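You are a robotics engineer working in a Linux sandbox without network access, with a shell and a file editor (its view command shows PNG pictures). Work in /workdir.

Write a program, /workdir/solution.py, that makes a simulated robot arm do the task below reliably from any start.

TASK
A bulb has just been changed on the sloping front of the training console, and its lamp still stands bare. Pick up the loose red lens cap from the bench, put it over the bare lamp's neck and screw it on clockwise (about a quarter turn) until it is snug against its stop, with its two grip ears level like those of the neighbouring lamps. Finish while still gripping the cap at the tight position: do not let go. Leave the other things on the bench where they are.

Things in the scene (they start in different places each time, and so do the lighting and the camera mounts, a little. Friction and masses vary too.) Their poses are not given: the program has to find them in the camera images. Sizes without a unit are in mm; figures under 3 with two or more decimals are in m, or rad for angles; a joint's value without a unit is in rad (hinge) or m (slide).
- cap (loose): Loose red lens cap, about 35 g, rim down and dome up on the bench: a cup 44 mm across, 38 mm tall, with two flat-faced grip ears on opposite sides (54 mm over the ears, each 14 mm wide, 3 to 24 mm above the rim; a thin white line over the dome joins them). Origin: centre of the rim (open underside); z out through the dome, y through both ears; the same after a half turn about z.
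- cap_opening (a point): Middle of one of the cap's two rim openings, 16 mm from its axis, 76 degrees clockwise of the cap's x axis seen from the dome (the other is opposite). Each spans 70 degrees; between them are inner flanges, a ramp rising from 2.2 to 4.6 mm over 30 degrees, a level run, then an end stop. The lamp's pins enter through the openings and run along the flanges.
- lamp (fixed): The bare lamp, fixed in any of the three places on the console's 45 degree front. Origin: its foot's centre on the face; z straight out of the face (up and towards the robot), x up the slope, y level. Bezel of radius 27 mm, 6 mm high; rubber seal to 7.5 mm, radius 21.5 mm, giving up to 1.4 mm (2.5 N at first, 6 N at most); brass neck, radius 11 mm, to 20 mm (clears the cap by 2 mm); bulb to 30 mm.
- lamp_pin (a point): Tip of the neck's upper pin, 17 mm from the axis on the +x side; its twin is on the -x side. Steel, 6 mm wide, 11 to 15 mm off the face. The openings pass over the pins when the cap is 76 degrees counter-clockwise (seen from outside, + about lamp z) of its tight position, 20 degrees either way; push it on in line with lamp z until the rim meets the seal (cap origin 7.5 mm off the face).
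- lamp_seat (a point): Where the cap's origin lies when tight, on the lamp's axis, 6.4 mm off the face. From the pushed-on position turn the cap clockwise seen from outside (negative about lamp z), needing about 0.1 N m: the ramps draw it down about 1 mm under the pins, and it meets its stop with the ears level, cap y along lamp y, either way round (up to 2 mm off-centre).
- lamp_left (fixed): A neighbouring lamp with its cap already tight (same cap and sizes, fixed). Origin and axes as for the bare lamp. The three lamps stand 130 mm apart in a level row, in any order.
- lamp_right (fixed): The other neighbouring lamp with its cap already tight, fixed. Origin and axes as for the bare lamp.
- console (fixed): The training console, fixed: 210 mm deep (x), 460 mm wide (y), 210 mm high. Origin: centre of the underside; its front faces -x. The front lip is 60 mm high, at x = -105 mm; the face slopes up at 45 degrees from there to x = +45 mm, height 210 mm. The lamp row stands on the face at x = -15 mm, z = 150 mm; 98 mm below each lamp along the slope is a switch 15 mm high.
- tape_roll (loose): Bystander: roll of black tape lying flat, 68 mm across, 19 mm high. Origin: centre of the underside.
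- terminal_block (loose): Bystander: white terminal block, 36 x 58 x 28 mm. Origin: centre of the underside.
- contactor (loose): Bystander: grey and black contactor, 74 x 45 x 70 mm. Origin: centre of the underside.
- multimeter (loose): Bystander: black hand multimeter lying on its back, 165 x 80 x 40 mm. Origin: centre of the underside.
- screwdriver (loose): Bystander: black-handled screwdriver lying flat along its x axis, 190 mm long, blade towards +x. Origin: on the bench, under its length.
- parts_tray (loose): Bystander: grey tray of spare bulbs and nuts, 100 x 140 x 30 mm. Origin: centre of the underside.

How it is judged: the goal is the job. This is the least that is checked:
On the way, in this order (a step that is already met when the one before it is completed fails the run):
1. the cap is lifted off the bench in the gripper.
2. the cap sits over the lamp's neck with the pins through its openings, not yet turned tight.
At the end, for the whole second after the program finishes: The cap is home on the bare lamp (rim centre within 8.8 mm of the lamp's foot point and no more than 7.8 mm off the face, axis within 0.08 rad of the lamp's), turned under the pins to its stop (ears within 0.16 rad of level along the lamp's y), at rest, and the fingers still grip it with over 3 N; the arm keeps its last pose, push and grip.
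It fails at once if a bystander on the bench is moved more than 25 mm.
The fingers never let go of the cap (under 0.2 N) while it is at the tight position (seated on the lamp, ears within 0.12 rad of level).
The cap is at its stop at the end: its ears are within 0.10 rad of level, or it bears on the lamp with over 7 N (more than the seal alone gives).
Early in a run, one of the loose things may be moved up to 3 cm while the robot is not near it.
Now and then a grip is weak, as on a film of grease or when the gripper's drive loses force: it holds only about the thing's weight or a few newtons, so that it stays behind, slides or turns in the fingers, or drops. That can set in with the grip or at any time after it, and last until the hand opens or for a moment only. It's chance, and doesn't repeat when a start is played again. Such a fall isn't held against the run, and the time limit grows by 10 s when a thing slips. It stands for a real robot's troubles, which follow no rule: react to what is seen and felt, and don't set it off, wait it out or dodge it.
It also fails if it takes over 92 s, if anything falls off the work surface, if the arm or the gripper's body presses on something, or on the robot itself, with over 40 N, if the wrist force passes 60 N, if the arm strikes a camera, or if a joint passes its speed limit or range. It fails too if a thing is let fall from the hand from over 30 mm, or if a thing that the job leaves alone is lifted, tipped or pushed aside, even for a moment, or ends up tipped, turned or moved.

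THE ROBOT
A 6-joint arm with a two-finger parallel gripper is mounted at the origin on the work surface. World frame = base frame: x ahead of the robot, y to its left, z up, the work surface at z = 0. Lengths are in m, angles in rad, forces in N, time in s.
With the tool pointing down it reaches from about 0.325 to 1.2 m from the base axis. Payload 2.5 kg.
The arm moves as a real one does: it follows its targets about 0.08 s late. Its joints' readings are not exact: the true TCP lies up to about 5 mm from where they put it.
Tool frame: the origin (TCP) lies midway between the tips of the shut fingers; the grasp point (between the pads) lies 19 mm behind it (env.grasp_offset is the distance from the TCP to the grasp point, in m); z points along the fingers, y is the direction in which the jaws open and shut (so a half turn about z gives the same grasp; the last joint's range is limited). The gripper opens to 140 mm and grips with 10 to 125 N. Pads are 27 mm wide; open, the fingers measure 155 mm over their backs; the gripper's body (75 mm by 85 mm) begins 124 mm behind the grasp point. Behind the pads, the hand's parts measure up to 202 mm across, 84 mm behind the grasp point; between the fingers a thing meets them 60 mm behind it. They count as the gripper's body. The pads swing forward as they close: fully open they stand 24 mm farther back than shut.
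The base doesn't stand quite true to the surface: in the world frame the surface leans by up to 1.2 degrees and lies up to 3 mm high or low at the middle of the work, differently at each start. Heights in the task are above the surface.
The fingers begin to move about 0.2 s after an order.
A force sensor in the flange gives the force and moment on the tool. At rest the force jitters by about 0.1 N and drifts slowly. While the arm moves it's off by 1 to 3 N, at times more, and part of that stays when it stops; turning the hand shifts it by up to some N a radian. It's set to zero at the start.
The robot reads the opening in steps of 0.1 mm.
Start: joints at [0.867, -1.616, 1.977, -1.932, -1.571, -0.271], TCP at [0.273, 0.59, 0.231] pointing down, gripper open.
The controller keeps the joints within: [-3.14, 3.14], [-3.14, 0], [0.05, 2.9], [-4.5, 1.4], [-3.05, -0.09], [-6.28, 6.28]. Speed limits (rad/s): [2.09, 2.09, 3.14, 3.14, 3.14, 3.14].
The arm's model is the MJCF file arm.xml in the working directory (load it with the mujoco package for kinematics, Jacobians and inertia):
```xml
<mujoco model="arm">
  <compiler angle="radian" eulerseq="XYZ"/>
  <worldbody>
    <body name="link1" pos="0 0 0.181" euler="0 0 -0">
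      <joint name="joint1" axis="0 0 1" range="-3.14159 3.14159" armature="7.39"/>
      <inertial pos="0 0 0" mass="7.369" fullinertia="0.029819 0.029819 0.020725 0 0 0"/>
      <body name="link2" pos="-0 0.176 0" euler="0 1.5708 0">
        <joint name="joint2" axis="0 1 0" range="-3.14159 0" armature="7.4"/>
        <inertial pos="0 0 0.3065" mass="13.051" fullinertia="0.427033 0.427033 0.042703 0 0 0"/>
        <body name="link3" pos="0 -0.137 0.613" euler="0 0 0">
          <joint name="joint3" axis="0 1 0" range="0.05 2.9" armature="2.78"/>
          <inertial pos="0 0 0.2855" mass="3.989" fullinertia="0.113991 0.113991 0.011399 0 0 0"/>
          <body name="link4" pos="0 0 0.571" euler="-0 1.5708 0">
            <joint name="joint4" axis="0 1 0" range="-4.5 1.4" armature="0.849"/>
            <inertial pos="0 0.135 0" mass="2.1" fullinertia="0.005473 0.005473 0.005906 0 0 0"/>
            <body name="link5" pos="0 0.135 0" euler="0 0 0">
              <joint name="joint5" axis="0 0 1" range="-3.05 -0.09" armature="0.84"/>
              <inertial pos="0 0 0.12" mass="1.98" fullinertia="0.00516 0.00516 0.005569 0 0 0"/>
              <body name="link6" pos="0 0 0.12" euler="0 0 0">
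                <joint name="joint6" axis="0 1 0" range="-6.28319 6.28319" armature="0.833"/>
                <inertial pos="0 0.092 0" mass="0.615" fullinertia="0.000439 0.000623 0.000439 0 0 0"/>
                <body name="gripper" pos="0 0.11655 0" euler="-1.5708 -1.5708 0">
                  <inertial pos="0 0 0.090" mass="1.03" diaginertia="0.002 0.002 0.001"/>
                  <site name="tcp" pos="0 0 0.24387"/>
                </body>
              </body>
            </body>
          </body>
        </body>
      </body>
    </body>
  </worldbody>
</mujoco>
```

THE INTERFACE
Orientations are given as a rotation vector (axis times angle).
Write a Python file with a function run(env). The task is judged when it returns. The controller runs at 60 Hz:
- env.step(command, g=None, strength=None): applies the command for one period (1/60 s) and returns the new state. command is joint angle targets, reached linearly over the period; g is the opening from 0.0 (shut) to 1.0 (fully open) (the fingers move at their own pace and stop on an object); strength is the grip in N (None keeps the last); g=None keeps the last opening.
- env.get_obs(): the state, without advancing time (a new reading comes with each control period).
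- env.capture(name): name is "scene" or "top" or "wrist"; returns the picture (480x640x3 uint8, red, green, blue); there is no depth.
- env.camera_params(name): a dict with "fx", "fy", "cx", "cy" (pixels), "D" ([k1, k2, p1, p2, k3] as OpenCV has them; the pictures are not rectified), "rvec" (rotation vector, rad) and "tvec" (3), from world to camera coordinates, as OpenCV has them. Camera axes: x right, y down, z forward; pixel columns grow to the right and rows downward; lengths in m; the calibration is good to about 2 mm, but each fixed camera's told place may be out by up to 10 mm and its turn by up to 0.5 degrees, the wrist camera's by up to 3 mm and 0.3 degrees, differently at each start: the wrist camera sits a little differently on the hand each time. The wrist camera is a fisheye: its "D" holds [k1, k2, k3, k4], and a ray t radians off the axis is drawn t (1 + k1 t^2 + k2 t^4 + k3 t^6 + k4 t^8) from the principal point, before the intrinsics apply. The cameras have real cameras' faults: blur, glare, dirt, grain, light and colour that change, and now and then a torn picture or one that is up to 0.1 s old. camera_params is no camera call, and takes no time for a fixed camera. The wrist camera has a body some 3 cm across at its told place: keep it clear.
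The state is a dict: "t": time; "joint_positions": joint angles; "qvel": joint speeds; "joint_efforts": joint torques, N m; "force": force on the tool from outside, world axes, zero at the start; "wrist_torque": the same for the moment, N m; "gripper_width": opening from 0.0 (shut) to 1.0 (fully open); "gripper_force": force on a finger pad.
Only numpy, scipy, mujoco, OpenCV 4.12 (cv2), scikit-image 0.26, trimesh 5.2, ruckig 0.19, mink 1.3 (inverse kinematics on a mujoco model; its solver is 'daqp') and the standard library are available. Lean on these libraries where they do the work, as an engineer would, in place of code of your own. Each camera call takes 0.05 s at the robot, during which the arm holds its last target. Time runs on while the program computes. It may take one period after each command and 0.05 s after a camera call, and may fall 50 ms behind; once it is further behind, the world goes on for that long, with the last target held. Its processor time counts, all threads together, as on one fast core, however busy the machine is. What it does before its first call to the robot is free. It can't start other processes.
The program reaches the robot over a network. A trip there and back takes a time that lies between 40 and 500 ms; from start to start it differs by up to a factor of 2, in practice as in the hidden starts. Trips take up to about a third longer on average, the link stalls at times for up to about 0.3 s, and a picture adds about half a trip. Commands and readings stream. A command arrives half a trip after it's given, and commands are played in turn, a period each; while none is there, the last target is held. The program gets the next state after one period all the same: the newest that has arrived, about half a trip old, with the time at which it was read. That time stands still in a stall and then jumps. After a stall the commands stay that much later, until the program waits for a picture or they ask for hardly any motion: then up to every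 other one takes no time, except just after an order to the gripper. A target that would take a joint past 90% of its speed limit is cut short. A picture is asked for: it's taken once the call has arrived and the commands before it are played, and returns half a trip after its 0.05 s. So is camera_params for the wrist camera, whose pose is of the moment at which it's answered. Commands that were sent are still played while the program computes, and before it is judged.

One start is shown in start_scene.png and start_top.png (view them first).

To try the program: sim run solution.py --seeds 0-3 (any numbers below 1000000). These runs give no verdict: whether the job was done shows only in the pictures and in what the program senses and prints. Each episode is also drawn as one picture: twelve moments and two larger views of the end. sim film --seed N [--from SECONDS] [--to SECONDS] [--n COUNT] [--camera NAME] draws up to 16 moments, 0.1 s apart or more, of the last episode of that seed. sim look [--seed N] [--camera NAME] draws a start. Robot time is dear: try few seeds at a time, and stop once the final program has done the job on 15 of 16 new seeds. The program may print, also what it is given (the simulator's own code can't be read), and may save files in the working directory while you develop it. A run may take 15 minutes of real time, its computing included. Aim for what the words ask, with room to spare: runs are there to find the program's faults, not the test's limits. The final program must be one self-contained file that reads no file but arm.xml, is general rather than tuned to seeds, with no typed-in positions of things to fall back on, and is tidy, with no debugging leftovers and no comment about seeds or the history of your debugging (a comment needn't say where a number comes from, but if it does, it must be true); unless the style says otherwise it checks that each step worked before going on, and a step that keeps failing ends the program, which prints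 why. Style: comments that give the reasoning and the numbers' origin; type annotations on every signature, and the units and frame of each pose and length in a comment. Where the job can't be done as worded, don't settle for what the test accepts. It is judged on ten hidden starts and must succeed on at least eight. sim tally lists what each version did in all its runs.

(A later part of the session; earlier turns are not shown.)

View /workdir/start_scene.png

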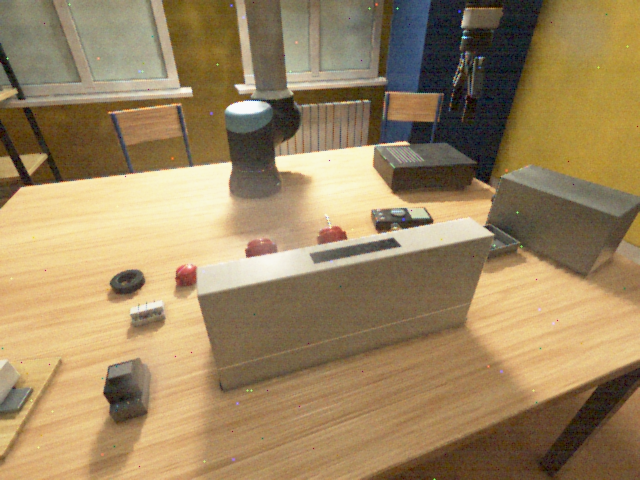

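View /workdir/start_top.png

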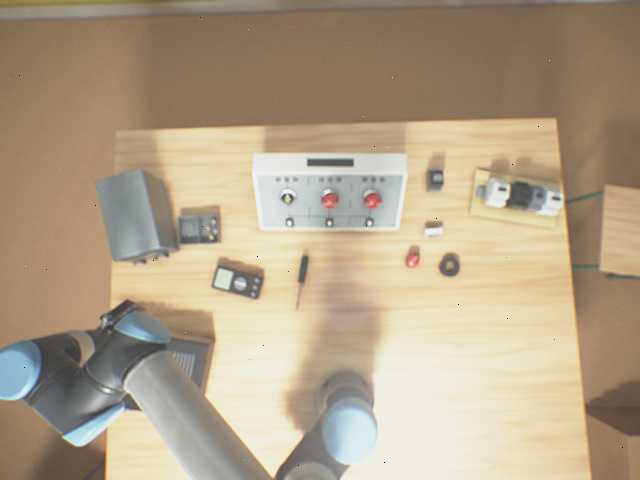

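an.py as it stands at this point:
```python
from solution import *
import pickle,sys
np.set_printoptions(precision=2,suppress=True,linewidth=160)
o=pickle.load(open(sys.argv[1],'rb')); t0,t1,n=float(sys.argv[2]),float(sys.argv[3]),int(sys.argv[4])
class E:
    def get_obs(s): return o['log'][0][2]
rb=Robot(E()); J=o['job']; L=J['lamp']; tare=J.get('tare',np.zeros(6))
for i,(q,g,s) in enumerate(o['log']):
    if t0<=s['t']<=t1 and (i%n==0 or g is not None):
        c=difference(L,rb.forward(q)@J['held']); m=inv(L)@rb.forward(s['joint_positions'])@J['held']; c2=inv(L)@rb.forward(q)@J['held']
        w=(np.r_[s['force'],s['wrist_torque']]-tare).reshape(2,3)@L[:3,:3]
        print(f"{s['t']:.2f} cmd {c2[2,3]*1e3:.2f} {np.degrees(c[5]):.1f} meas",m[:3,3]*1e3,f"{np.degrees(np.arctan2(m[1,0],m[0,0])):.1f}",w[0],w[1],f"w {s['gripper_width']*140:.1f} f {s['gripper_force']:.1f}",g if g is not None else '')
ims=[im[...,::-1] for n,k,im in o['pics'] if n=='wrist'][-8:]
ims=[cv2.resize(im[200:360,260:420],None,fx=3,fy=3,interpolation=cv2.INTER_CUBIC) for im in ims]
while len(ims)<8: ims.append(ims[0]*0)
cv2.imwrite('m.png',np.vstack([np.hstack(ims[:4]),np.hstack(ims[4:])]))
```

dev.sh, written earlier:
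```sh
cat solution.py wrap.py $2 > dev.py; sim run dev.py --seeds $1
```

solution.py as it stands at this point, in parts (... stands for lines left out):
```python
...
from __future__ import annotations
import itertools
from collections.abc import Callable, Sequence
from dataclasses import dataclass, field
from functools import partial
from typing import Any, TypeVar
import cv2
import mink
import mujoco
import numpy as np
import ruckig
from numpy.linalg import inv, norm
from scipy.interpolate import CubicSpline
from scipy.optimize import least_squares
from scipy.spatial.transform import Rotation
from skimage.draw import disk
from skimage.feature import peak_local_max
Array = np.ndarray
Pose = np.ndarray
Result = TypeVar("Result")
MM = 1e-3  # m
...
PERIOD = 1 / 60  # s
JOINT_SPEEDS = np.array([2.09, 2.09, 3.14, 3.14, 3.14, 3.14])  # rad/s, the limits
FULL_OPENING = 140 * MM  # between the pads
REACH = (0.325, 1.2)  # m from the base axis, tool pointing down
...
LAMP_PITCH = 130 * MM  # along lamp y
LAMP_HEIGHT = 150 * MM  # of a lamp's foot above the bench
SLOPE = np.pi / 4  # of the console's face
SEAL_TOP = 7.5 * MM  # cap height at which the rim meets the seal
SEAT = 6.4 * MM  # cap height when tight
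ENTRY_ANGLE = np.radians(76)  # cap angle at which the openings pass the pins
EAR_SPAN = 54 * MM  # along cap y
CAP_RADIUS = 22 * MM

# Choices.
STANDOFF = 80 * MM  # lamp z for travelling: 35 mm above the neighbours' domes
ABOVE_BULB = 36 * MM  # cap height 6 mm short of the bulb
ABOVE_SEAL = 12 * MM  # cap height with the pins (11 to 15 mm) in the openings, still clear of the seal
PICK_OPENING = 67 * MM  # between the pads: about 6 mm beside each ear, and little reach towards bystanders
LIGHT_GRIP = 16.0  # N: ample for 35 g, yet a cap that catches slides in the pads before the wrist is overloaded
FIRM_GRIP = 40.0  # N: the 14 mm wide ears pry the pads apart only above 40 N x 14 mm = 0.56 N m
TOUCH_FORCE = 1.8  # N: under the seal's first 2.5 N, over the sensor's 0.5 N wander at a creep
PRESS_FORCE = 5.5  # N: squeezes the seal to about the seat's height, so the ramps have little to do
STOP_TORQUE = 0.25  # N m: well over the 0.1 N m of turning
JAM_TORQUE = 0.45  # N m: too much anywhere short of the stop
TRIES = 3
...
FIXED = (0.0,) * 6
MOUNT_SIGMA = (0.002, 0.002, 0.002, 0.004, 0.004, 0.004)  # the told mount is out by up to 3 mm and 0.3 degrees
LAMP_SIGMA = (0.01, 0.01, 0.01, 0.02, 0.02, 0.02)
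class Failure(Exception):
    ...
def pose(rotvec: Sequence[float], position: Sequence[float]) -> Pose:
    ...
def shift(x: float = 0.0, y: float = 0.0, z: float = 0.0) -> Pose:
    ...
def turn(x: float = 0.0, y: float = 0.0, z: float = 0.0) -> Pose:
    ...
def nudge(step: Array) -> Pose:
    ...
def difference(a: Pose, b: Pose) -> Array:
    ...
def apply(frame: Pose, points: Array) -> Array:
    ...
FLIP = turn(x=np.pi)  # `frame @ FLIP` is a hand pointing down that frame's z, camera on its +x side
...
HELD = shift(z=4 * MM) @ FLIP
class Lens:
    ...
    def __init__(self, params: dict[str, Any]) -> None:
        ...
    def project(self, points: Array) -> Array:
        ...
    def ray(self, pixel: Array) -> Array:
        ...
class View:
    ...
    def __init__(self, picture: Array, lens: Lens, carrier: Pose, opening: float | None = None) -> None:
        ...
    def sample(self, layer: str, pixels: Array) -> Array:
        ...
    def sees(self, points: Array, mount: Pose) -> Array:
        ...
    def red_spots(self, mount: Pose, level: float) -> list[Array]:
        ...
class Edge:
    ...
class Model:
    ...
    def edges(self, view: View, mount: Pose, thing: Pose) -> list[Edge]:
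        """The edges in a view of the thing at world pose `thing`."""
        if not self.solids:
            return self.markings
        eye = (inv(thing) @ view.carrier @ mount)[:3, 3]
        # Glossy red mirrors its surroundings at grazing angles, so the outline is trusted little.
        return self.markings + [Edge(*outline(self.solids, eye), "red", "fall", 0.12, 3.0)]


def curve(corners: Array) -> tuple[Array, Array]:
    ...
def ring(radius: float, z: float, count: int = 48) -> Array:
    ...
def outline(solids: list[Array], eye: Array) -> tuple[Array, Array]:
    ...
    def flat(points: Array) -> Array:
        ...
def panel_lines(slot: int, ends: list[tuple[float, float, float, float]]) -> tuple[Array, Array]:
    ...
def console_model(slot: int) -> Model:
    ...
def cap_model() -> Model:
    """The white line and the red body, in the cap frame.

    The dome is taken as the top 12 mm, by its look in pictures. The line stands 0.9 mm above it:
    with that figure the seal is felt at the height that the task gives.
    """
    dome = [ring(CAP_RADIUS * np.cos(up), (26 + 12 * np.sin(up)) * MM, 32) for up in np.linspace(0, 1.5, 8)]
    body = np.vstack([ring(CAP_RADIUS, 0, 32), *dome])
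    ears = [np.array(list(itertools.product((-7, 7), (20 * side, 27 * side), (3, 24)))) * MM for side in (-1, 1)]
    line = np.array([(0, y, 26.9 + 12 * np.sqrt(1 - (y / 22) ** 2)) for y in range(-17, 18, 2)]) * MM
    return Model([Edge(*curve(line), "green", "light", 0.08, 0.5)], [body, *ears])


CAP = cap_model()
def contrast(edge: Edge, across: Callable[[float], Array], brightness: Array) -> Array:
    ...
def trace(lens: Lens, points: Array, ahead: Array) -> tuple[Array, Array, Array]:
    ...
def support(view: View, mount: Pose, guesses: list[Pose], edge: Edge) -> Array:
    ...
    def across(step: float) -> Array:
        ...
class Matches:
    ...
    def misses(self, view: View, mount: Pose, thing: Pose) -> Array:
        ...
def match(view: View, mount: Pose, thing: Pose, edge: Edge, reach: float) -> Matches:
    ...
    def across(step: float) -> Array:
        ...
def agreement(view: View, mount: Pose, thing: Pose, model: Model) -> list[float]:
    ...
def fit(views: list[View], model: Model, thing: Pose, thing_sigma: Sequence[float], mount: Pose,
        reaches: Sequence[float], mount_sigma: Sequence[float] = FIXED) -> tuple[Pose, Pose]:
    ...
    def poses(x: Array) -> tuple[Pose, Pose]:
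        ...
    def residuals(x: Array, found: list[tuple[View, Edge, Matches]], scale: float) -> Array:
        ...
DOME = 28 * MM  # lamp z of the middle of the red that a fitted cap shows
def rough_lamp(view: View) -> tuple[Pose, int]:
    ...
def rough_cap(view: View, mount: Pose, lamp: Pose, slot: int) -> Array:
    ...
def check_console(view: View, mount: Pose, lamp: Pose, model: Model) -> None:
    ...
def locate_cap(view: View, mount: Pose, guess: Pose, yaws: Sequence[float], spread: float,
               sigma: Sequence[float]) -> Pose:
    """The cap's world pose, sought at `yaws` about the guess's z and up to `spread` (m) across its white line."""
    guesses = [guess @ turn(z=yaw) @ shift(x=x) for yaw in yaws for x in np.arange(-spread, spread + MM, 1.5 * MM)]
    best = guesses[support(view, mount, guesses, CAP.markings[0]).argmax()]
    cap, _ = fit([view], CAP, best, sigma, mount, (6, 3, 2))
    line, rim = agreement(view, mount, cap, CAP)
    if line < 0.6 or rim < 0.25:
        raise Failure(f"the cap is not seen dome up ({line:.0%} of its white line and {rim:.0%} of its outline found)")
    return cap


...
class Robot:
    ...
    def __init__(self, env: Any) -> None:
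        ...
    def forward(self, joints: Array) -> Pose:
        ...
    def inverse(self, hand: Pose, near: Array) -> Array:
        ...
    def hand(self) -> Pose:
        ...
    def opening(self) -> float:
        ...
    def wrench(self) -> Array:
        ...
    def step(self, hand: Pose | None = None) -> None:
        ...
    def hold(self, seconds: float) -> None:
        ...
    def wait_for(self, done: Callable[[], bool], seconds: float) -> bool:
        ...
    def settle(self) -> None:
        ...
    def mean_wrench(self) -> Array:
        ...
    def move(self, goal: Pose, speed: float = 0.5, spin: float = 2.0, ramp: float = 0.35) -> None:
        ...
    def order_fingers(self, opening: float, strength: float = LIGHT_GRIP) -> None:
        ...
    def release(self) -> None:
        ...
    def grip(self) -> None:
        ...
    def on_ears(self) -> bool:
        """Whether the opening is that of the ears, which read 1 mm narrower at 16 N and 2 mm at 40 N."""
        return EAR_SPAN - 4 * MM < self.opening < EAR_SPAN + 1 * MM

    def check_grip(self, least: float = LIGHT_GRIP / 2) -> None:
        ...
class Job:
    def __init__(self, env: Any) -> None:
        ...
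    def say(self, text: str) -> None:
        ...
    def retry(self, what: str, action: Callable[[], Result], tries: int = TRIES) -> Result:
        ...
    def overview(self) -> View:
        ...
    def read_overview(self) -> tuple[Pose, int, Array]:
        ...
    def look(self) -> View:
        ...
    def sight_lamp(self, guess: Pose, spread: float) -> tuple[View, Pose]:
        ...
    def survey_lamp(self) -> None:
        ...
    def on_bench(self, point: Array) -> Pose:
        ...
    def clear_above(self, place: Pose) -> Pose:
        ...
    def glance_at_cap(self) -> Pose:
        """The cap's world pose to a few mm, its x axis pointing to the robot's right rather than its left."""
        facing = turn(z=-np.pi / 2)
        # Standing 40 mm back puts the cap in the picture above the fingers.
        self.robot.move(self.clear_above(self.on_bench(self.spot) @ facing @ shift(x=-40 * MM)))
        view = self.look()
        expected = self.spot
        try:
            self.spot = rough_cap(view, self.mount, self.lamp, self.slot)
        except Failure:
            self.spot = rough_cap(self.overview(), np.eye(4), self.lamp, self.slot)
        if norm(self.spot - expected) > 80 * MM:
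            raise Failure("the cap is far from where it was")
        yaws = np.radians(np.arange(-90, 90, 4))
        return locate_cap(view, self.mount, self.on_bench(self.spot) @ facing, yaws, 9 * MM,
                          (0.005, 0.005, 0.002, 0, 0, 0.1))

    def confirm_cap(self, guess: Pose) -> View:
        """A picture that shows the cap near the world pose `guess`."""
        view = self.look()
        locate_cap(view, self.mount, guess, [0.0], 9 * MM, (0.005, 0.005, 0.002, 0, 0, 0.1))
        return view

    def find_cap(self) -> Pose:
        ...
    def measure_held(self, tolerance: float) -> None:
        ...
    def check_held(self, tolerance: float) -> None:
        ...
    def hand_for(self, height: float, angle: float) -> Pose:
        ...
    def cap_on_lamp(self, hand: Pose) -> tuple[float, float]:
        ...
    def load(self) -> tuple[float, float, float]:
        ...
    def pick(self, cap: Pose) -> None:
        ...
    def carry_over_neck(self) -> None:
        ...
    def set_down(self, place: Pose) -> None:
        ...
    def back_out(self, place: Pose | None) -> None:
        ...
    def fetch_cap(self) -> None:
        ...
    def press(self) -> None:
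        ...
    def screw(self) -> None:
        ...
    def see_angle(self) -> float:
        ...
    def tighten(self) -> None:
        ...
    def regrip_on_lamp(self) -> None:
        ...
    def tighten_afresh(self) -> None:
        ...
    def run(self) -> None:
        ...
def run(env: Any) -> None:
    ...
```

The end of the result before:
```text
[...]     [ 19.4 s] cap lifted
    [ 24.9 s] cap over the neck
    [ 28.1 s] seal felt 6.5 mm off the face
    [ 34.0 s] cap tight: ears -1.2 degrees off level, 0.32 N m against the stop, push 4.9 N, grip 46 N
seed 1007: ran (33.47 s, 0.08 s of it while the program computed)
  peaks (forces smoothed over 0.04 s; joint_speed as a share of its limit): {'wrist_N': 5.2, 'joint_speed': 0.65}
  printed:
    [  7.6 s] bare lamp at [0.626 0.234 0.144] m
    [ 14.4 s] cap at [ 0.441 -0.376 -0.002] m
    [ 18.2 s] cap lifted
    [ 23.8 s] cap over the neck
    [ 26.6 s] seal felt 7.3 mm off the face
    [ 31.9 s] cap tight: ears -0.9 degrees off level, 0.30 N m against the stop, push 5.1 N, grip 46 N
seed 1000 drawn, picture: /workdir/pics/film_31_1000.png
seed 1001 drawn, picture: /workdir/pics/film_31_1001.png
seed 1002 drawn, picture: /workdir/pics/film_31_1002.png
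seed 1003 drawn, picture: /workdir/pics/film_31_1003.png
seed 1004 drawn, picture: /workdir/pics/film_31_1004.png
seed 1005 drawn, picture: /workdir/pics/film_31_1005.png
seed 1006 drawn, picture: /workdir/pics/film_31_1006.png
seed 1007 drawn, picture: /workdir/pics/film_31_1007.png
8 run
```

```bash
cd /workdir; sim film --seed 1001 --from 20 --to 33 --n 16 --camera wrist; python - <<'E'
import cv2,numpy as np
ims=[cv2.imread(f'pics/film_31_{s}.png')[675:] for s in range(1000,1008)]
cv2.imwrite('m.png',cv2.resize(np.vstack([np.hstack(ims[i:i+2]) for i in range(0,8,2)]),None,fx=.8,fy=.8,interpolation=cv2.INTER_AREA))
E
```

View /workdir/m.png

```text
picture: /workdir/pics/part_3_1001.png
```

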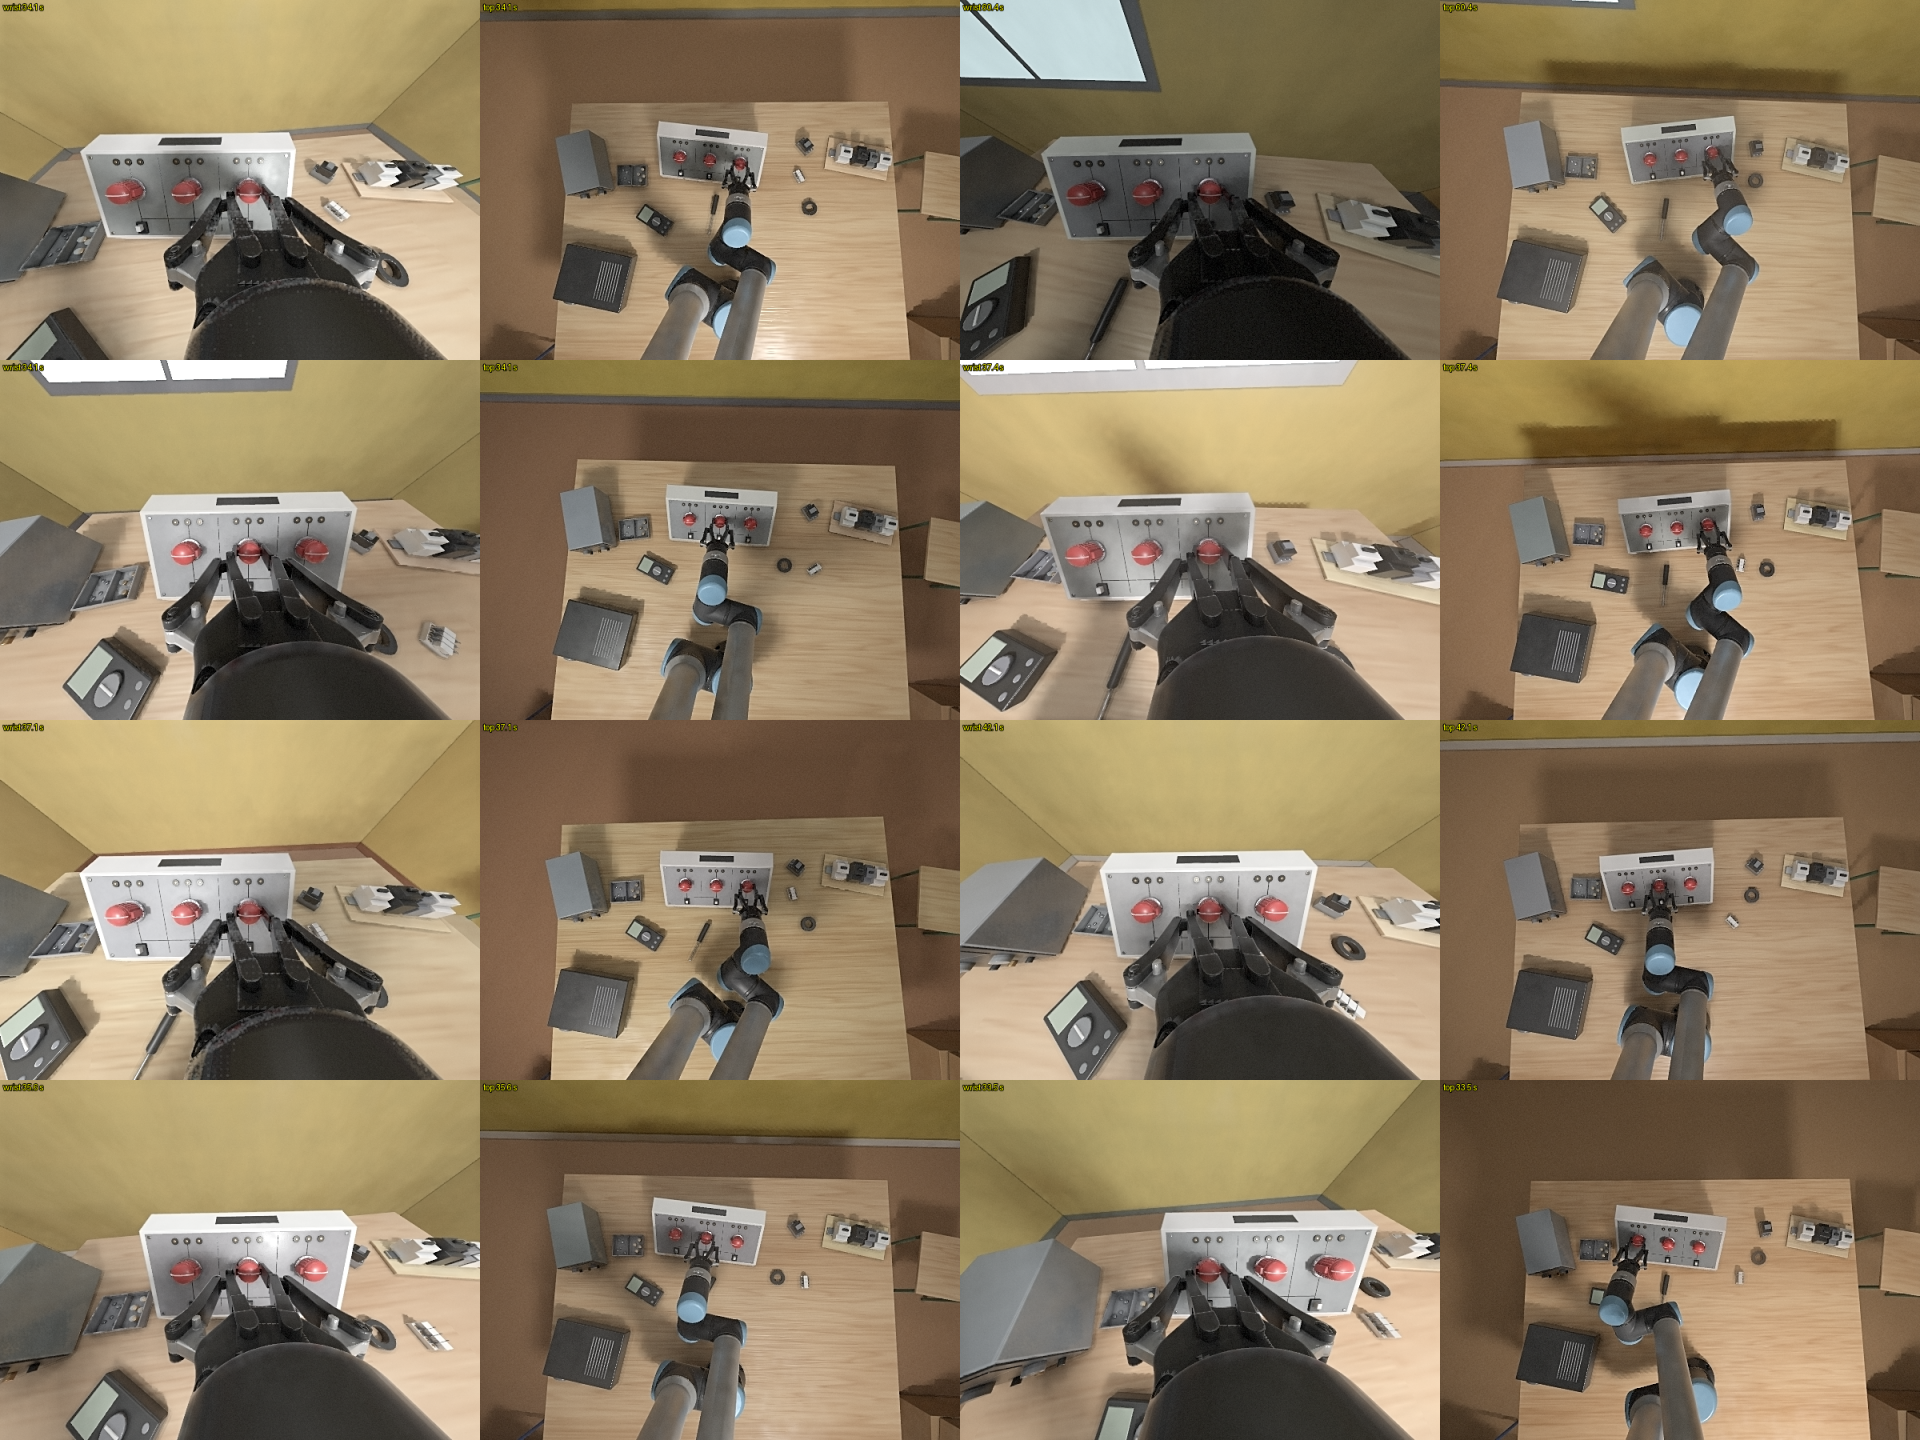

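View /workdir/pics/part_3_1001.png

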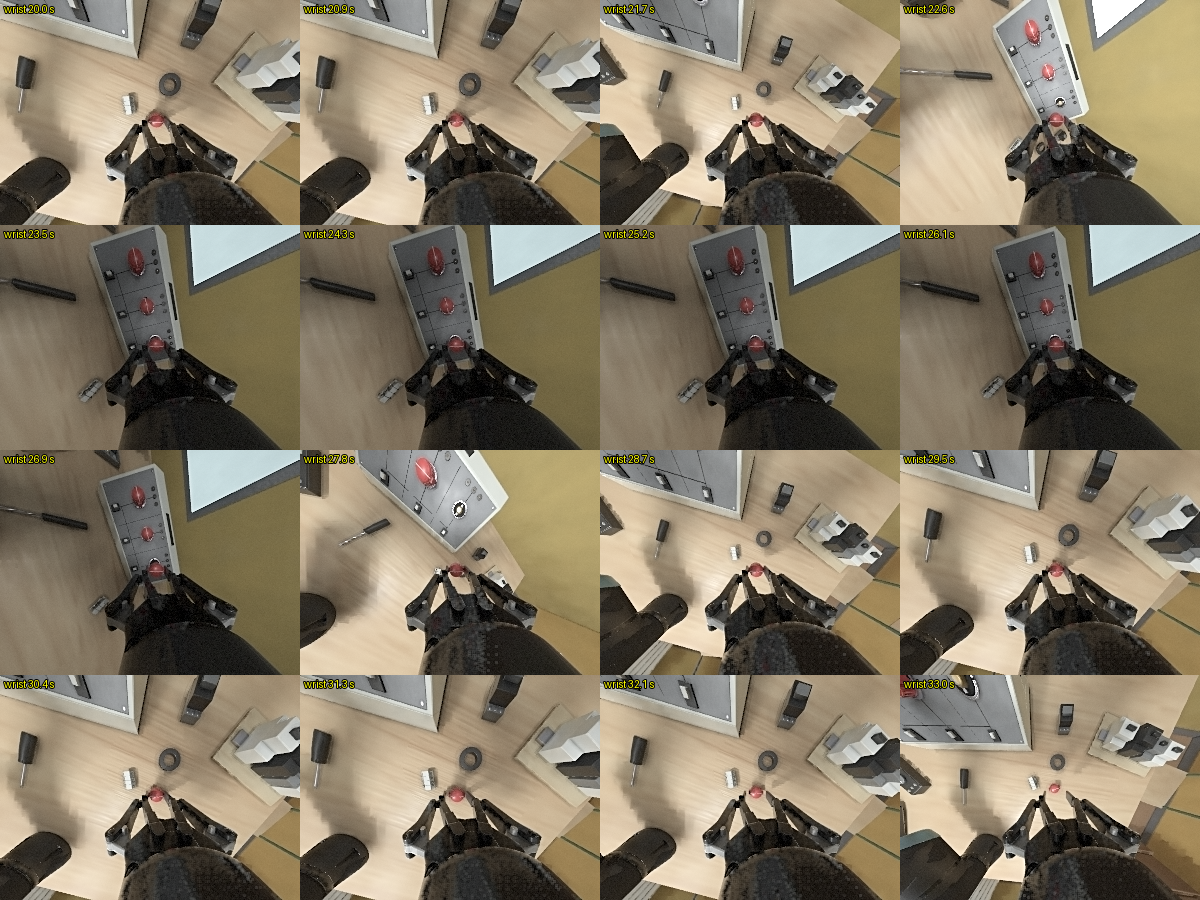

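```bash
cd /workdir; python - <<'E'
s=open('solution.py').read()
s=s.replace("LIGHT_GRIP = 16.0  # N: ample for 35 g, yet a cap that catches slides in the pads before the wrist is overloaded","LIGHT_GRIP = 11.0  # N: ample for 35 g, yet a cap that catches slides in the pads well below the wrist's 60 N")
s=s.replace("which read 1 mm narrower at 16 N and 2 mm at 40 N","which read 1 mm narrow in a light grip and 2 mm in a firm one")
open('solution.py','w').write(s)
E
cat > inj_slid.py <<'E'

# first pick 7 mm too high (as a slid cap), found at the lamp; later a faked weak reading late in the turn
_st={'n':0,'weak':False,'late':False}
_pick=Job.pick
def pick(self,cap):
    _st['n']+=1
    if _st['n']>1: return _pick(self,cap)
    c=Job.check_held; Job.check_held=lambda s,t:None
    try: _pick(self,cap@shift(z=0.007))
    finally: Job.check_held=c
Job.pick=pick
_load=Job.load
def load(self):
    if not _st['late'] and self.cap_on_lamp(self.robot.hand)[1]<0.05: _st['late']=_st['weak']=True
    return _load(self)
Job.load=load
_step=Rec.step
def step(s,q,g=None,strength=None):
    if g is not None and g>0.3: _st['weak']=False
    o=dict(_step(s,q,g,strength))
    if _st['weak']: o['gripper_force']=1.5
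    return o
Rec.step=step
E
awk 'length>120' solution.py; sh dev.sh 1001 inj_slid.py
```

```text
seed 1001: ran (75.04 s, 0.16 s of it while the program computed)
  peaks (forces smoothed over 0.04 s; joint_speed as a share of its limit): {'wrist_N': 35.75, 'joint_speed': 0.64}
  printed:
    [  9.9 s] bare lamp at [ 0.659 -0.1    0.142] m
    [ 17.0 s] cap at [ 0.429 -0.335 -0.006] m
    [ 20.1 s] cap lifted
    [ 23.1 s] looking again, because the cap's white line has moved 3.0 mm in the fingers
    [ 31.6 s] fetching the cap again, because the cap's white line has moved 3.0 mm in the fingers
    [ 38.8 s] cap at [ 0.43  -0.336 -0.006] m
    [ 42.9 s] cap lifted
    [ 48.1 s] cap over the neck
    [ 51.5 s] seal felt 7.5 mm off the face
    [ 55.1 s] taking a fresh grip, because the grip is weak or lost: the fingers read 51.7 mm and 1.5 N
    [ 67.3 s] seal felt 7.4 mm off the face
    [ 73.3 s] cap tight: ears -0.5 degrees off level, 0.27 N m against the stop, push 6.2 N, grip 46 N
    d/r2143547.pkl
seed 1001 drawn, picture: /workdir/pics/film_32_1001.png
1 run
```

```bash
cd /workdir; python an.py d/r2143547.pkl 29.3 31.2 10; sim run solution.py --seeds 2000-2015
```

```text
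29.30 cmd 79.45 13.7 meas [-277.38 -202.67   88.27] 20.0 [ 1.6  -0.41 -0.44] [ 0.02 -1.79  0.01] w 53.2 f 11.7 
29.40 cmd 79.40 13.7 meas [-279.46 -202.66   86.21] 20.0 [ 1.8  -0.46 -0.76] [ 0.02 -1.8  -0.  ] w 53.2 f 11.7 0.47857142857142854
29.47 cmd 79.40 13.7 meas [-280.76 -202.68   84.89] 20.0 [ 1.6  -0.66 -0.93] [ 0.01 -1.79  0.01] w 53.2 f 11.7 
29.63 cmd 79.40 13.7 meas [-283.29 -203.43   81.75] 20.0 [20.68  9.31 24.27] [ 2.55 -0.41 -2.49] w 53.3 f 14.4 
29.80 cmd 79.40 13.7 meas [-284.81 -203.66   79.95] 20.0 [23.91  9.49 26.58] [ 2.71 -0.5  -2.68] w 53.3 f 15.5 
29.97 cmd 79.40 13.7 meas [-284.83 -203.8    79.83] 20.0 [23.03  9.5  26.36] [ 2.73 -0.42 -2.7 ] w 53.3 f 15.4 
30.13 cmd 79.44 13.7 meas [-286.07 -202.79   79.47] 20.0 [ 1.49 -0.64 -0.04] [ 0.01 -1.77 -0.01] w 66.9 f 0.0 
30.30 cmd 82.85 13.7 meas [-286.23 -202.71   79.41] 20.0 [ 1.85 -0.54 -0.16] [-0.   -1.78  0.  ] w 67.0 f 0.0 
30.46 cmd 94.14 13.7 meas [-286.23 -202.7    79.4 ] 20.0 [ 1.7  -0.62 -0.22] [ 0.02 -1.78  0.01] w 67.0 f 0.0 
30.63 cmd 108.42 13.7 meas [-286.19 -202.68   79.45] 20.0 [ 1.33 -0.8  -0.5 ] [ 0.01 -1.78  0.02] w 67.0 f 0.0 
30.80 cmd 116.93 13.7 meas [-283.33 -202.51   82.43] 20.0 [ 0.25 -1.14 -0.69] [-0.   -1.78  0.01] w 67.0 f 0.0 
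30.96 cmd 118.29 13.7 meas [-273.43 -202.52   92.33] 20.0 [ 0.3  -1.02 -0.39] [ 0.01 -1.79  0.01] w 67.0 f 0.0 
31.12 cmd 122.37 12.0 meas [-259.68 -202.74  105.92] 20.0 [ 1.7  -0.92 -0.44] [ 0.01 -1.79  0.  ] w 67.0 f 0.0 
seed 2000: ran (36.78 s, 0.07 s of it while the program computed)
  peaks (forces smoothed over 0.04 s; joint_speed as a share of its limit): {'wrist_N': 5.35, 'joint_speed': 0.64}
  printed:
    [  8.6 s] bare lamp at [0.636 0.22  0.146] m
    [ 15.8 s] cap at [ 0.446 -0.381  0.009] m
    [ 19.8 s] cap lifted
    [ 25.7 s] cap over the neck
    [ 29.1 s] seal felt 7.2 mm off the face
    [ 35.1 s] cap tight: ears -1.6 degrees off level, 0.29 N m against the stop, push 5.5 N, grip 46 N
seed 2001: ran (34.7 s, 0.07 s of it while the program computed)
  peaks (forces smoothed over 0.04 s; joint_speed as a share of its limit): {'wrist_N': 5.57, 'joint_speed': 0.65}
  printed:
    [  8.8 s] bare lamp at [0.629 0.048 0.144] m
    [ 15.2 s] cap at [ 0.446 -0.362  0.003] m
    [ 19.0 s] cap lifted
    [ 24.3 s] cap over the neck
    [ 27.4 s] seal felt 7.1 mm off the face
    [ 33.1 s] cap tight: ears -0.7 degrees off level, 0.27 N m against the stop, push 5.3 N, grip 46 N
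seed 2002: ran (46.23 s, 0.07 s of it while the program computed)
  peaks (forces smoothed over 0.04 s; joint_speed as a share of its limit): {'wrist_N': 5.38, 'joint_speed': 0.63}
  printed:
    [  8.8 s] bare lamp at [ 0.636 -0.01   0.146] m
    [ 15.5 s] cap at [ 0.426 -0.365  0.   ] m
    [ 19.3 s] cap lifted
    [ 24.6 s] cap over the neck
    [ 28.4 s] seal felt 6.1 mm off the face
    [ 29.3 s] taking a fresh grip, because the grip is weak or lost: the fingers read 52.9 mm and 22.7 N
    [ 38.5 s] seal felt 7.0 mm off the face
    [ 44.6 s] cap tight: ears -0.2 degrees off level, 0.29 N m against the stop, push 5.7 N, grip 46 N
seed 2003: ran (38.75 s, 0.08 s of it while the program computed)
  peaks (forces smoothed over 0.04 s; joint_speed as a share of its limit): {'wrist_N': 5.39, 'joint_speed': 0.65}
  printed:
    [  9.3 s] bare lamp at [0.623 0.108 0.142] m
    [ 16.8 s] cap at [ 0.454 -0.37  -0.005] m
    [ 20.9 s] cap lifted
    [ 26.8 s] cap over the neck
    [ 30.9 s] seal felt 6.5 mm off the face
    [ 37.0 s] cap tight: ears -1.0 degrees off level, 0.28 N m against the stop, push 5.8 N, grip 46 N
seed 2004: ran (34.88 s, 0.08 s of it while the program computed)
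  peaks (forces smoothed over 0.04 s; joint_speed as a share of its limit): {'wrist_N': 5.23, 'joint_speed': 0.63}
  printed:
    [  8.1 s] bare lamp at [0.634 0.184 0.146] m
    [ 14.8 s] cap at [ 0.424 -0.397 -0.003] m
    [ 18.6 s] cap lifted
    [ 24.2 s] cap over the neck
    [ 26.9 s] seal felt 7.4 mm off the face
    [ 32.5 s] looking again, because the cap is not seen dome up (100% of its white line and 24% of its outline found)
    [ 33.3 s] cap tight: ears -1.4 degrees off level, 0.28 N m against the stop, push 5.4 N, grip 46 N
seed 2005: ran (35.94 s, 0.08 s of it while the program computed)
  peaks (forces smoothed over 0.04 s; joint_speed as a share of its limit): {'wrist_N': 5.31, 'joint_speed': 0.64}
  printed:
    [  8.4 s] bare lamp at [0.621 0.196 0.149] m
    [ 15.5 s] cap at [ 0.582 -0.316 -0.008] m
    [ 19.4 s] cap lifted
    [ 25.2 s] cap over the neck
    [ 28.5 s] seal felt 6.9 mm off the face
    [ 34.3 s] cap tight: ears -1.3 degrees off level, 0.30 N m against the stop, push 5.2 N, grip 46 N
seed 2006: ran (36.93 s, 0.09 s of it while the program computed)
  peaks (forces smoothed over 0.04 s; joint_speed as a share of its limit): {'wrist_N': 5.3, 'joint_speed': 0.63}
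  printed:
    [  8.8 s] bare lamp at [0.658 0.21  0.144] m
    [ 15.9 s] cap at [ 0.539 -0.349 -0.003] m
    [ 20.1 s] cap lifted
    [ 25.9 s] cap over the neck
    [ 29.1 s] seal felt 7.5 mm off the face
    [ 35.2 s] cap tight: ears -0.6 degrees off level, 0.29 N m against the stop, push 5.4 N, grip 46 N
seed 2007: ran (33.72 s, 0.08 s of it while the program computed)
  peaks (forces smoothed over 0.04 s; joint_speed as a share of its limit): {'wrist_N': 5.38, 'joint_speed': 0.64}
  printed:
    [  7.8 s] bare lamp at [0.638 0.199 0.147] m
    [ 14.6 s] cap at [ 0.542 -0.354 -0.008] m
    [ 18.3 s] cap lifted
    [ 23.7 s] cap over the neck
    [ 26.7 s] seal felt 6.9 mm off the face
    [ 32.2 s] cap tight: ears -0.2 degrees off level, 0.33 N m against the stop, push 5.6 N, grip 46 N
seed 2008: ran (84.8 s, 0.08 s of it while the program computed)
  peaks (forces smoothed over 0.04 s; joint_speed as a share of its limit): {'wrist_N': 4.28, 'joint_speed': 0.65}
  printed:
    [  8.3 s] bare lamp at [0.679 0.22  0.144] m
    [ 15.5 s] cap at [ 0.415 -0.344 -0.004] m
    [ 19.3 s] cap lifted
    [ 23.0 s] looking again, because the cap is not seen dome up (100% of its white line and 9% of its outline found)
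    [ 33.6 s] fetching the cap again, because the cap is not seen dome up (100% of its white line and 9% of its outline found)
    [ 40.4 s] cap at [ 0.416 -0.344 -0.004] m
    [ 44.2 s] cap lifted
    [ 47.9 s] looking again, because the cap is not seen dome up (100% of its white line and 8% of its outline found)
    [ 58.4 s] fetching the cap again, because the cap is not seen dome up (100% of its white line and 8% of its outline found)
    [ 65.2 s] cap at [ 0.416 -0.344 -0.004] m
    [ 69.0 s] cap lifted
    [ 72.7 s] looking again, because the cap is not seen dome up (100% of its white line and 9% of its outline found)
    Stopped, because the cap is not seen dome up (100% of its white line and 9% of its outline found)
seed 2009: ran (45.63 s, 0.09 s of it while the program computed)
  peaks (forces smoothed over 0.04 s; joint_speed as a share of its limit): {'wrist_N': 5.4, 'joint_speed': 0.64}
  printed:
    [  7.7 s] bare lamp at [0.624 0.212 0.147] m
    [ 14.1 s] cap at [ 0.414 -0.388 -0.004] m
    [ 17.0 s] looking again, because the cap's white line has moved 3.4 mm in the fingers
    [ 21.0 s] fetching the cap again, because the cap's white line has moved 3.4 mm in the fingers
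    [ 27.0 s] cap at [ 0.414 -0.388 -0.004] m
    [ 30.6 s] cap lifted
    [ 36.2 s] cap over the neck
    [ 38.7 s] seal felt 7.3 mm off the face
    [ 44.1 s] cap tight: ears -0.7 degrees off level, 0.28 N m against the stop, push 5.4 N, grip 46 N
seed 2010: ran (35.28 s, 0.08 s of it while the program computed)
  peaks (forces smoothed over 0.04 s; joint_speed as a share of its limit): {'wrist_N': 5.39, 'joint_speed': 0.64}
  printed:
    [  8.5 s] bare lamp at [0.619 0.083 0.144] m
    [ 15.3 s] cap at [ 0.434 -0.216 -0.008] m
    [ 19.2 s] cap lifted
    [ 24.4 s] cap over the neck
    [ 27.7 s] seal felt 6.7 mm off the face
    [ 33.6 s] cap tight: ears -1.1 degrees off level, 0.24 N m against the stop, push 5.5 N, grip 46 N
seed 2011: ran (35.62 s, 0.09 s of it while the program computed)
  peaks (forces smoothed over 0.04 s; joint_speed as a share of its limit): {'wrist_N': 5.38, 'joint_speed': 0.63}
  printed:
    [  8.8 s] bare lamp at [0.647 0.052 0.144] m
    [ 15.6 s] cap at [ 0.464 -0.22  -0.006] m
    [ 19.5 s] cap lifted
    [ 24.7 s] cap over the neck
    [ 28.1 s] seal felt 6.9 mm off the face
    [ 34.0 s] cap tight: ears -1.4 degrees off level, 0.26 N m against the stop, push 5.6 N, grip 46 N
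seed 2012: ran (44.4 s, 0.08 s of it while the program computed)
  peaks (forces smoothed over 0.04 s; joint_speed as a share of its limit): {'wrist_N': 5.53, 'joint_speed': 0.65}
  printed:
    [  9.3 s] bare lamp at [ 0.608 -0.089  0.148] m
    [ 15.7 s] cap at [ 0.562 -0.309  0.003] m
    [ 19.9 s] cap lifted
    [ 24.7 s] cap over the neck
    [ 28.9 s] taking a fresh grip, because the seal was not felt
    [ 37.1 s] seal felt 7.1 mm off the face
    [ 42.7 s] cap tight: ears -1.2 degrees off level, 0.29 N m against the stop, push 5.9 N, grip 46 N
seed 2013: ran (32.72 s, 0.09 s of it while the program computed)
  peaks (forces smoothed over 0.04 s; joint_speed as a share of its limit): {'wrist_N': 5.48, 'joint_speed': 0.65}
  printed:
    [  8.2 s] bare lamp at [0.624 0.052 0.146] m
    [ 14.3 s] cap at [ 0.415 -0.396  0.003] m
    [ 17.9 s] cap lifted
    [ 23.1 s] cap over the neck
    [ 25.7 s] seal felt 7.3 mm off the face
    [ 31.2 s] cap tight: ears -1.0 degrees off level, 0.31 N m against the stop, push 5.5 N, grip 46 N
seed 2014: ran (51.23 s, 0.07 s of it while the program computed)
  peaks (forces smoothed over 0.04 s; joint_speed as a share of its limit): {'wrist_N': 5.34, 'joint_speed': 0.65}
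  printed:
    [  9.4 s] bare lamp at [ 0.657 -0.038  0.143] m
    [ 16.1 s] cap at [ 0.413 -0.238 -0.011] m
    [ 19.5 s] looking again, because the cap's white line has moved 3.1 mm in the fingers
    [ 24.0 s] fetching the cap again, because the cap's white line has moved 3.1 mm in the fingers
    [ 30.8 s] cap at [ 0.412 -0.238 -0.011] m
    [ 34.8 s] cap lifted
    [ 40.0 s] cap over the neck
    [ 43.6 s] seal felt 7.3 mm off the face
    [ 49.5 s] cap tight: ears -0.7 degrees off level, 0.28 N m against the stop, push 5.7 N, grip 46 N
seed 2015: ran (34.48 s, 0.09 s of it while the program computed)
  peaks (forces smoothed over 0.04 s; joint_speed as a share of its limit): {'wrist_N': 5.48, 'joint_speed': 0.65}
  printed:
    [  8.2 s] bare lamp at [0.609 0.177 0.142] m
    [ 15.0 s] cap at [ 0.408 -0.227  0.002] m
    [ 18.8 s] cap lifted
    [ 24.3 s] cap over the neck
    [ 27.2 s] seal felt 7.0 mm off the face
    [ 32.9 s] cap tight: ears -1.1 degrees off level, 0.28 N m against the stop, push 5.3 N, grip 46 N
seed 2000 drawn, picture: /workdir/pics/film_48_2000.png
seed 2001 drawn, picture: /workdir/pics/film_48_2001.png
seed 2002 drawn, picture: /workdir/pics/film_48_2002.png
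seed 2003 drawn, picture: /workdir/pics/film_48_2003.png
seed 2004 drawn, picture: /workdir/pics/film_48_2004.png
seed 2005 drawn, picture: /workdir/pics/film_48_2005.png
seed 2006 drawn, picture: /workdir/pics/film_48_2006.png
seed 2007 drawn, picture: /workdir/pics/film_48_2007.png
seed 2008 drawn, picture: /workdir/pics/film_48_2008.png
seed 2009 drawn, picture: /workdir/pics/film_48_2009.png
seed 2010 drawn, picture: /workdir/pics/film_48_2010.png
seed 2011 drawn, picture: /workdir/pics/film_48_2011.png
seed 2012 drawn, picture: /workdir/pics/film_48_2012.png
seed 2013 drawn, picture: /workdir/pics/film_48_2013.png
seed 2014 drawn, picture: /workdir/pics/film_48_2014.png
seed 2015 drawn, picture: /workdir/pics/film_48_2015.png
16 run
```

```bash
cd /workdir; cat > inj_stop.py <<'E'

def _bo(self,place): raise RuntimeError('stop here')
Job.back_out=_bo
E
sh dev.sh 2008 inj_stop.py | tail -4; f=$(ls -t d/r*.pkl | head -1); python - $f <<'E'
import sys,pickle,cv2,numpy as np
p=pickle.load(open(sys.argv[1],'rb'))['pics']
cv2.imwrite('m.png',np.hstack([cv2.resize(x[2][180:380,250:450,::-1],None,fx=3,fy=3,interpolation=cv2.INTER_CUBIC) for x in (p[6],p[7],p[8])]))
E
```

View /workdir/m.png

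```text
    
    d/r2168082.pkl
seed 2008 drawn, picture: /workdir/pics/film_49_2008.png
1 run
```

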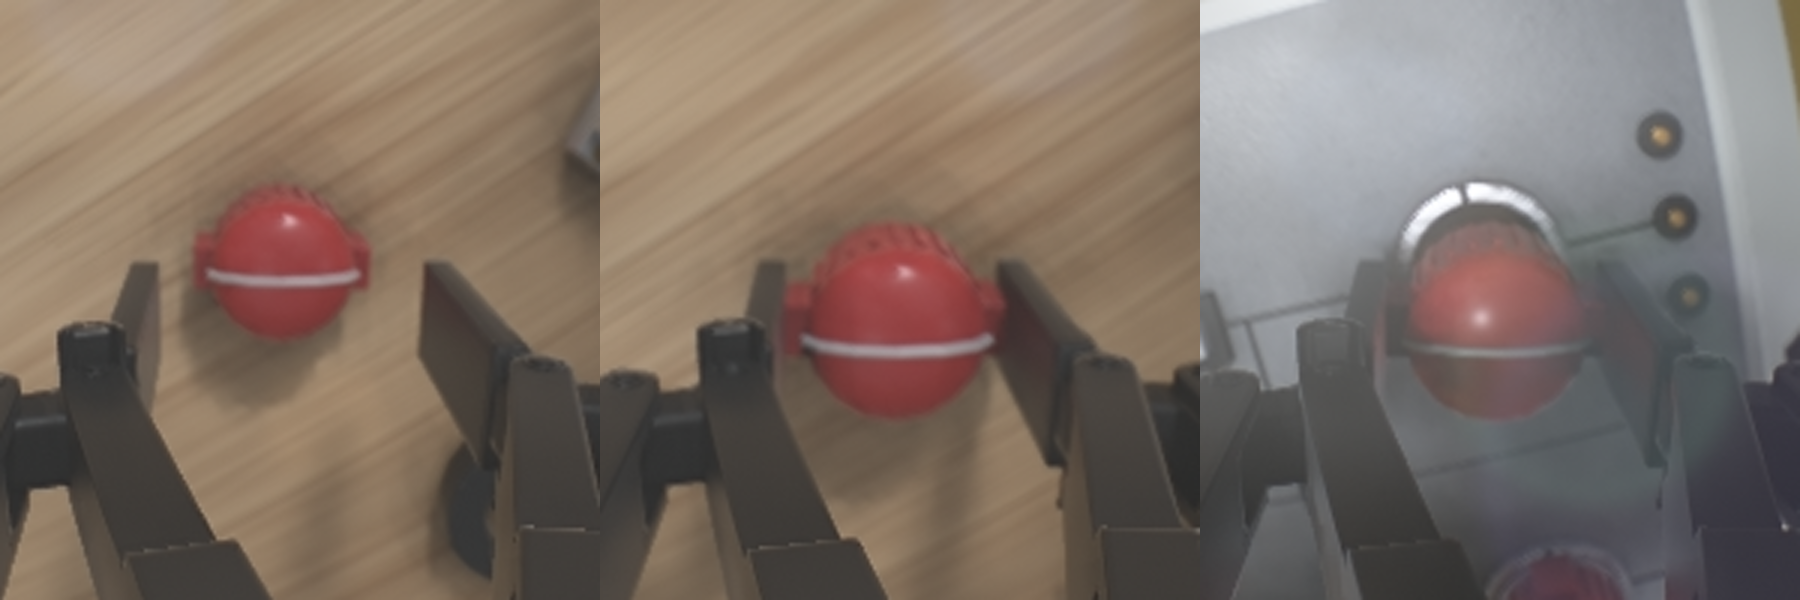

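```bash
cd /workdir; python - <<'E'
s=open('solution.py').read()
def rep(a,b):
    global s
    assert s.count(a)==1,a; s=s.replace(a,b)
rep('"red", "fall", 0.12, 3.0','"red", "fall", 0.06, 3.0')
rep('"green", "light", 0.08, 0.5','"green", "light", 0.06, 0.5')
rep('''    line, rim = agreement(view, mount, cap, CAP)
    if line < 0.6 or rim < 0.25:
        raise Failure(f"the cap is not seen dome up ({line:.0%} of its white line and {rim:.0%} of its outline found)")
    return cap
''','''    line, _ = agreement(view, mount, cap, CAP)
    if line < 0.6:
        raise Failure(f"the cap is not seen dome up: {line:.0%} of its white line is found")
    return cap


def locate_standing_cap(view: View, mount: Pose, guess: Pose, yaws: Sequence[float]) -> Pose:
    """As `locate_cap`, on the bench. There the outline must fit too: a tipped cap's ribs can pass for the line."""
    cap = locate_cap(view, mount, guess, yaws, 9 * MM, (0.005, 0.005, 0.002, 0, 0, 0.1))
    _, body = agreement(view, mount, cap, CAP)
    if body < 0.35:
        raise Failure(f"the cap is not seen dome up: {body:.0%} of its outline is found")
    return cap
''')
rep('''        return locate_cap(view, self.mount, self.on_bench(self.spot) @ facing, yaws, 9 * MM,
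                          (0.005, 0.005, 0.002, 0, 0, 0.1))
''','''        return locate_standing_cap(view, self.mount, self.on_bench(self.spot) @ facing, yaws)
''')
rep("locate_cap(view, self.mount, guess, [0.0], 9 * MM, (0.005, 0.005, 0.002, 0, 0, 0.1))","locate_standing_cap(view, self.mount, guess, [0.0])")
open('solution.py','w').write(s)
E
awk 'length>120' solution.py
cat > t7.py <<'E'
from solution import *
import pickle,glob
def load(f):
    o=pickle.load(open(f,'rb')); L=Lens(o['cams']['wrist'])
    class E:
        def get_obs(s): return o['log'][0][2]
    rb=Robot(E()); J=o['job']; j=Job.__new__(Job); j.lamp=J['lamp']
    def V(i,h=0):
        n,k,im=o['pics'][i]; im=(im*(1-h)+h*170).astype(np.uint8)
        return View(im,L,rb.forward(o['log'][k-1][0]),o['log'][k][2]['gripper_width']*.14)
    return J,j,V
def bench(J,j,v):
    try: sp=rough_cap(v,J['mount'],J['lamp'],J['slot'])
    except Failure: return 'nospot'
    g=j.on_bench(sp)@turn(z=-np.pi/2)
    try: c=locate_cap(v,J['mount'],g,np.radians(np.arange(-90,90,4)),.009,(0.005, 0.005, 0.002, 0, 0, 0.1))
    except Failure as e: return str(e)[-32:-20]
    return np.round(agreement(v,J['mount'],c,CAP),2)
for f in ['r2168082','r2038280','r2038662','r2042785','r2042884','r2043041','r2046950','r2143547','r2115410','r2083360']:
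    J,j,V=load(f'd/{f}.pkl'); out=[]
    for h in (0,.45):
        out+=[bench(J,j,V(4,h))]
        for i in ((7,) if f=='r2083360' else (7,8)):
            v=V(i,h)
            try: c=locate_cap(v,J['mount'],v.carrier@HELD,[0.],.003,(.003,0,0,0,0,0)); out.append(round(float(difference(v.carrier@HELD,c)[0])*1e3,2))
            except Failure as e: out.append('X')
    print(f,*out)
for f in ['r2083323','r2085157']:
    J,j,V=load(f'd/{f}.pkl'); print('tipped',f,*[bench(J,j,V(i)) for i in (-1,-2,-3,-4)])
E
python t7.py
```

```text
r2168082 [1.   0.69] -0.28 -0.63 [1.   0.68] -0.28 -0.61
r2038280 [1.   0.94] 0.07 0.42 nospot 0.07 0.42
r2038662 [1. 1.] -0.03 0.06 [1.   0.97] -0.03 0.05
r2042785 [1.   0.99] 0.08 0.01 [1.   0.99] 0.08 0.0
r2042884 [1.   0.78] 0.05 0.04 [1.   0.77] 0.04 0.05
r2043041 [1.   0.97] 0.01 0.08 [1.   0.97] 0.0 0.08
r2046950 [1.   0.68] -0.13 -0.15 [1.   0.68] -0.13 -0.15
r2143547 [1.   0.72] 3.0 3.01 [1.   0.71] 3.01 3.01
r2115410 [1.   0.95] 0.14 0.17 [1.   0.96] 0.14 0.17
r2083360 [1. 1.] 0.28 [1. 1.] 0.29
tipped r2083323 : 53% of its [0.71 0.05] : 59% of its : 59% of its
tipped r2085157 [0.82 0.12] [0.82 0.12] [0.71 0.09] [0.71 0.09]
```

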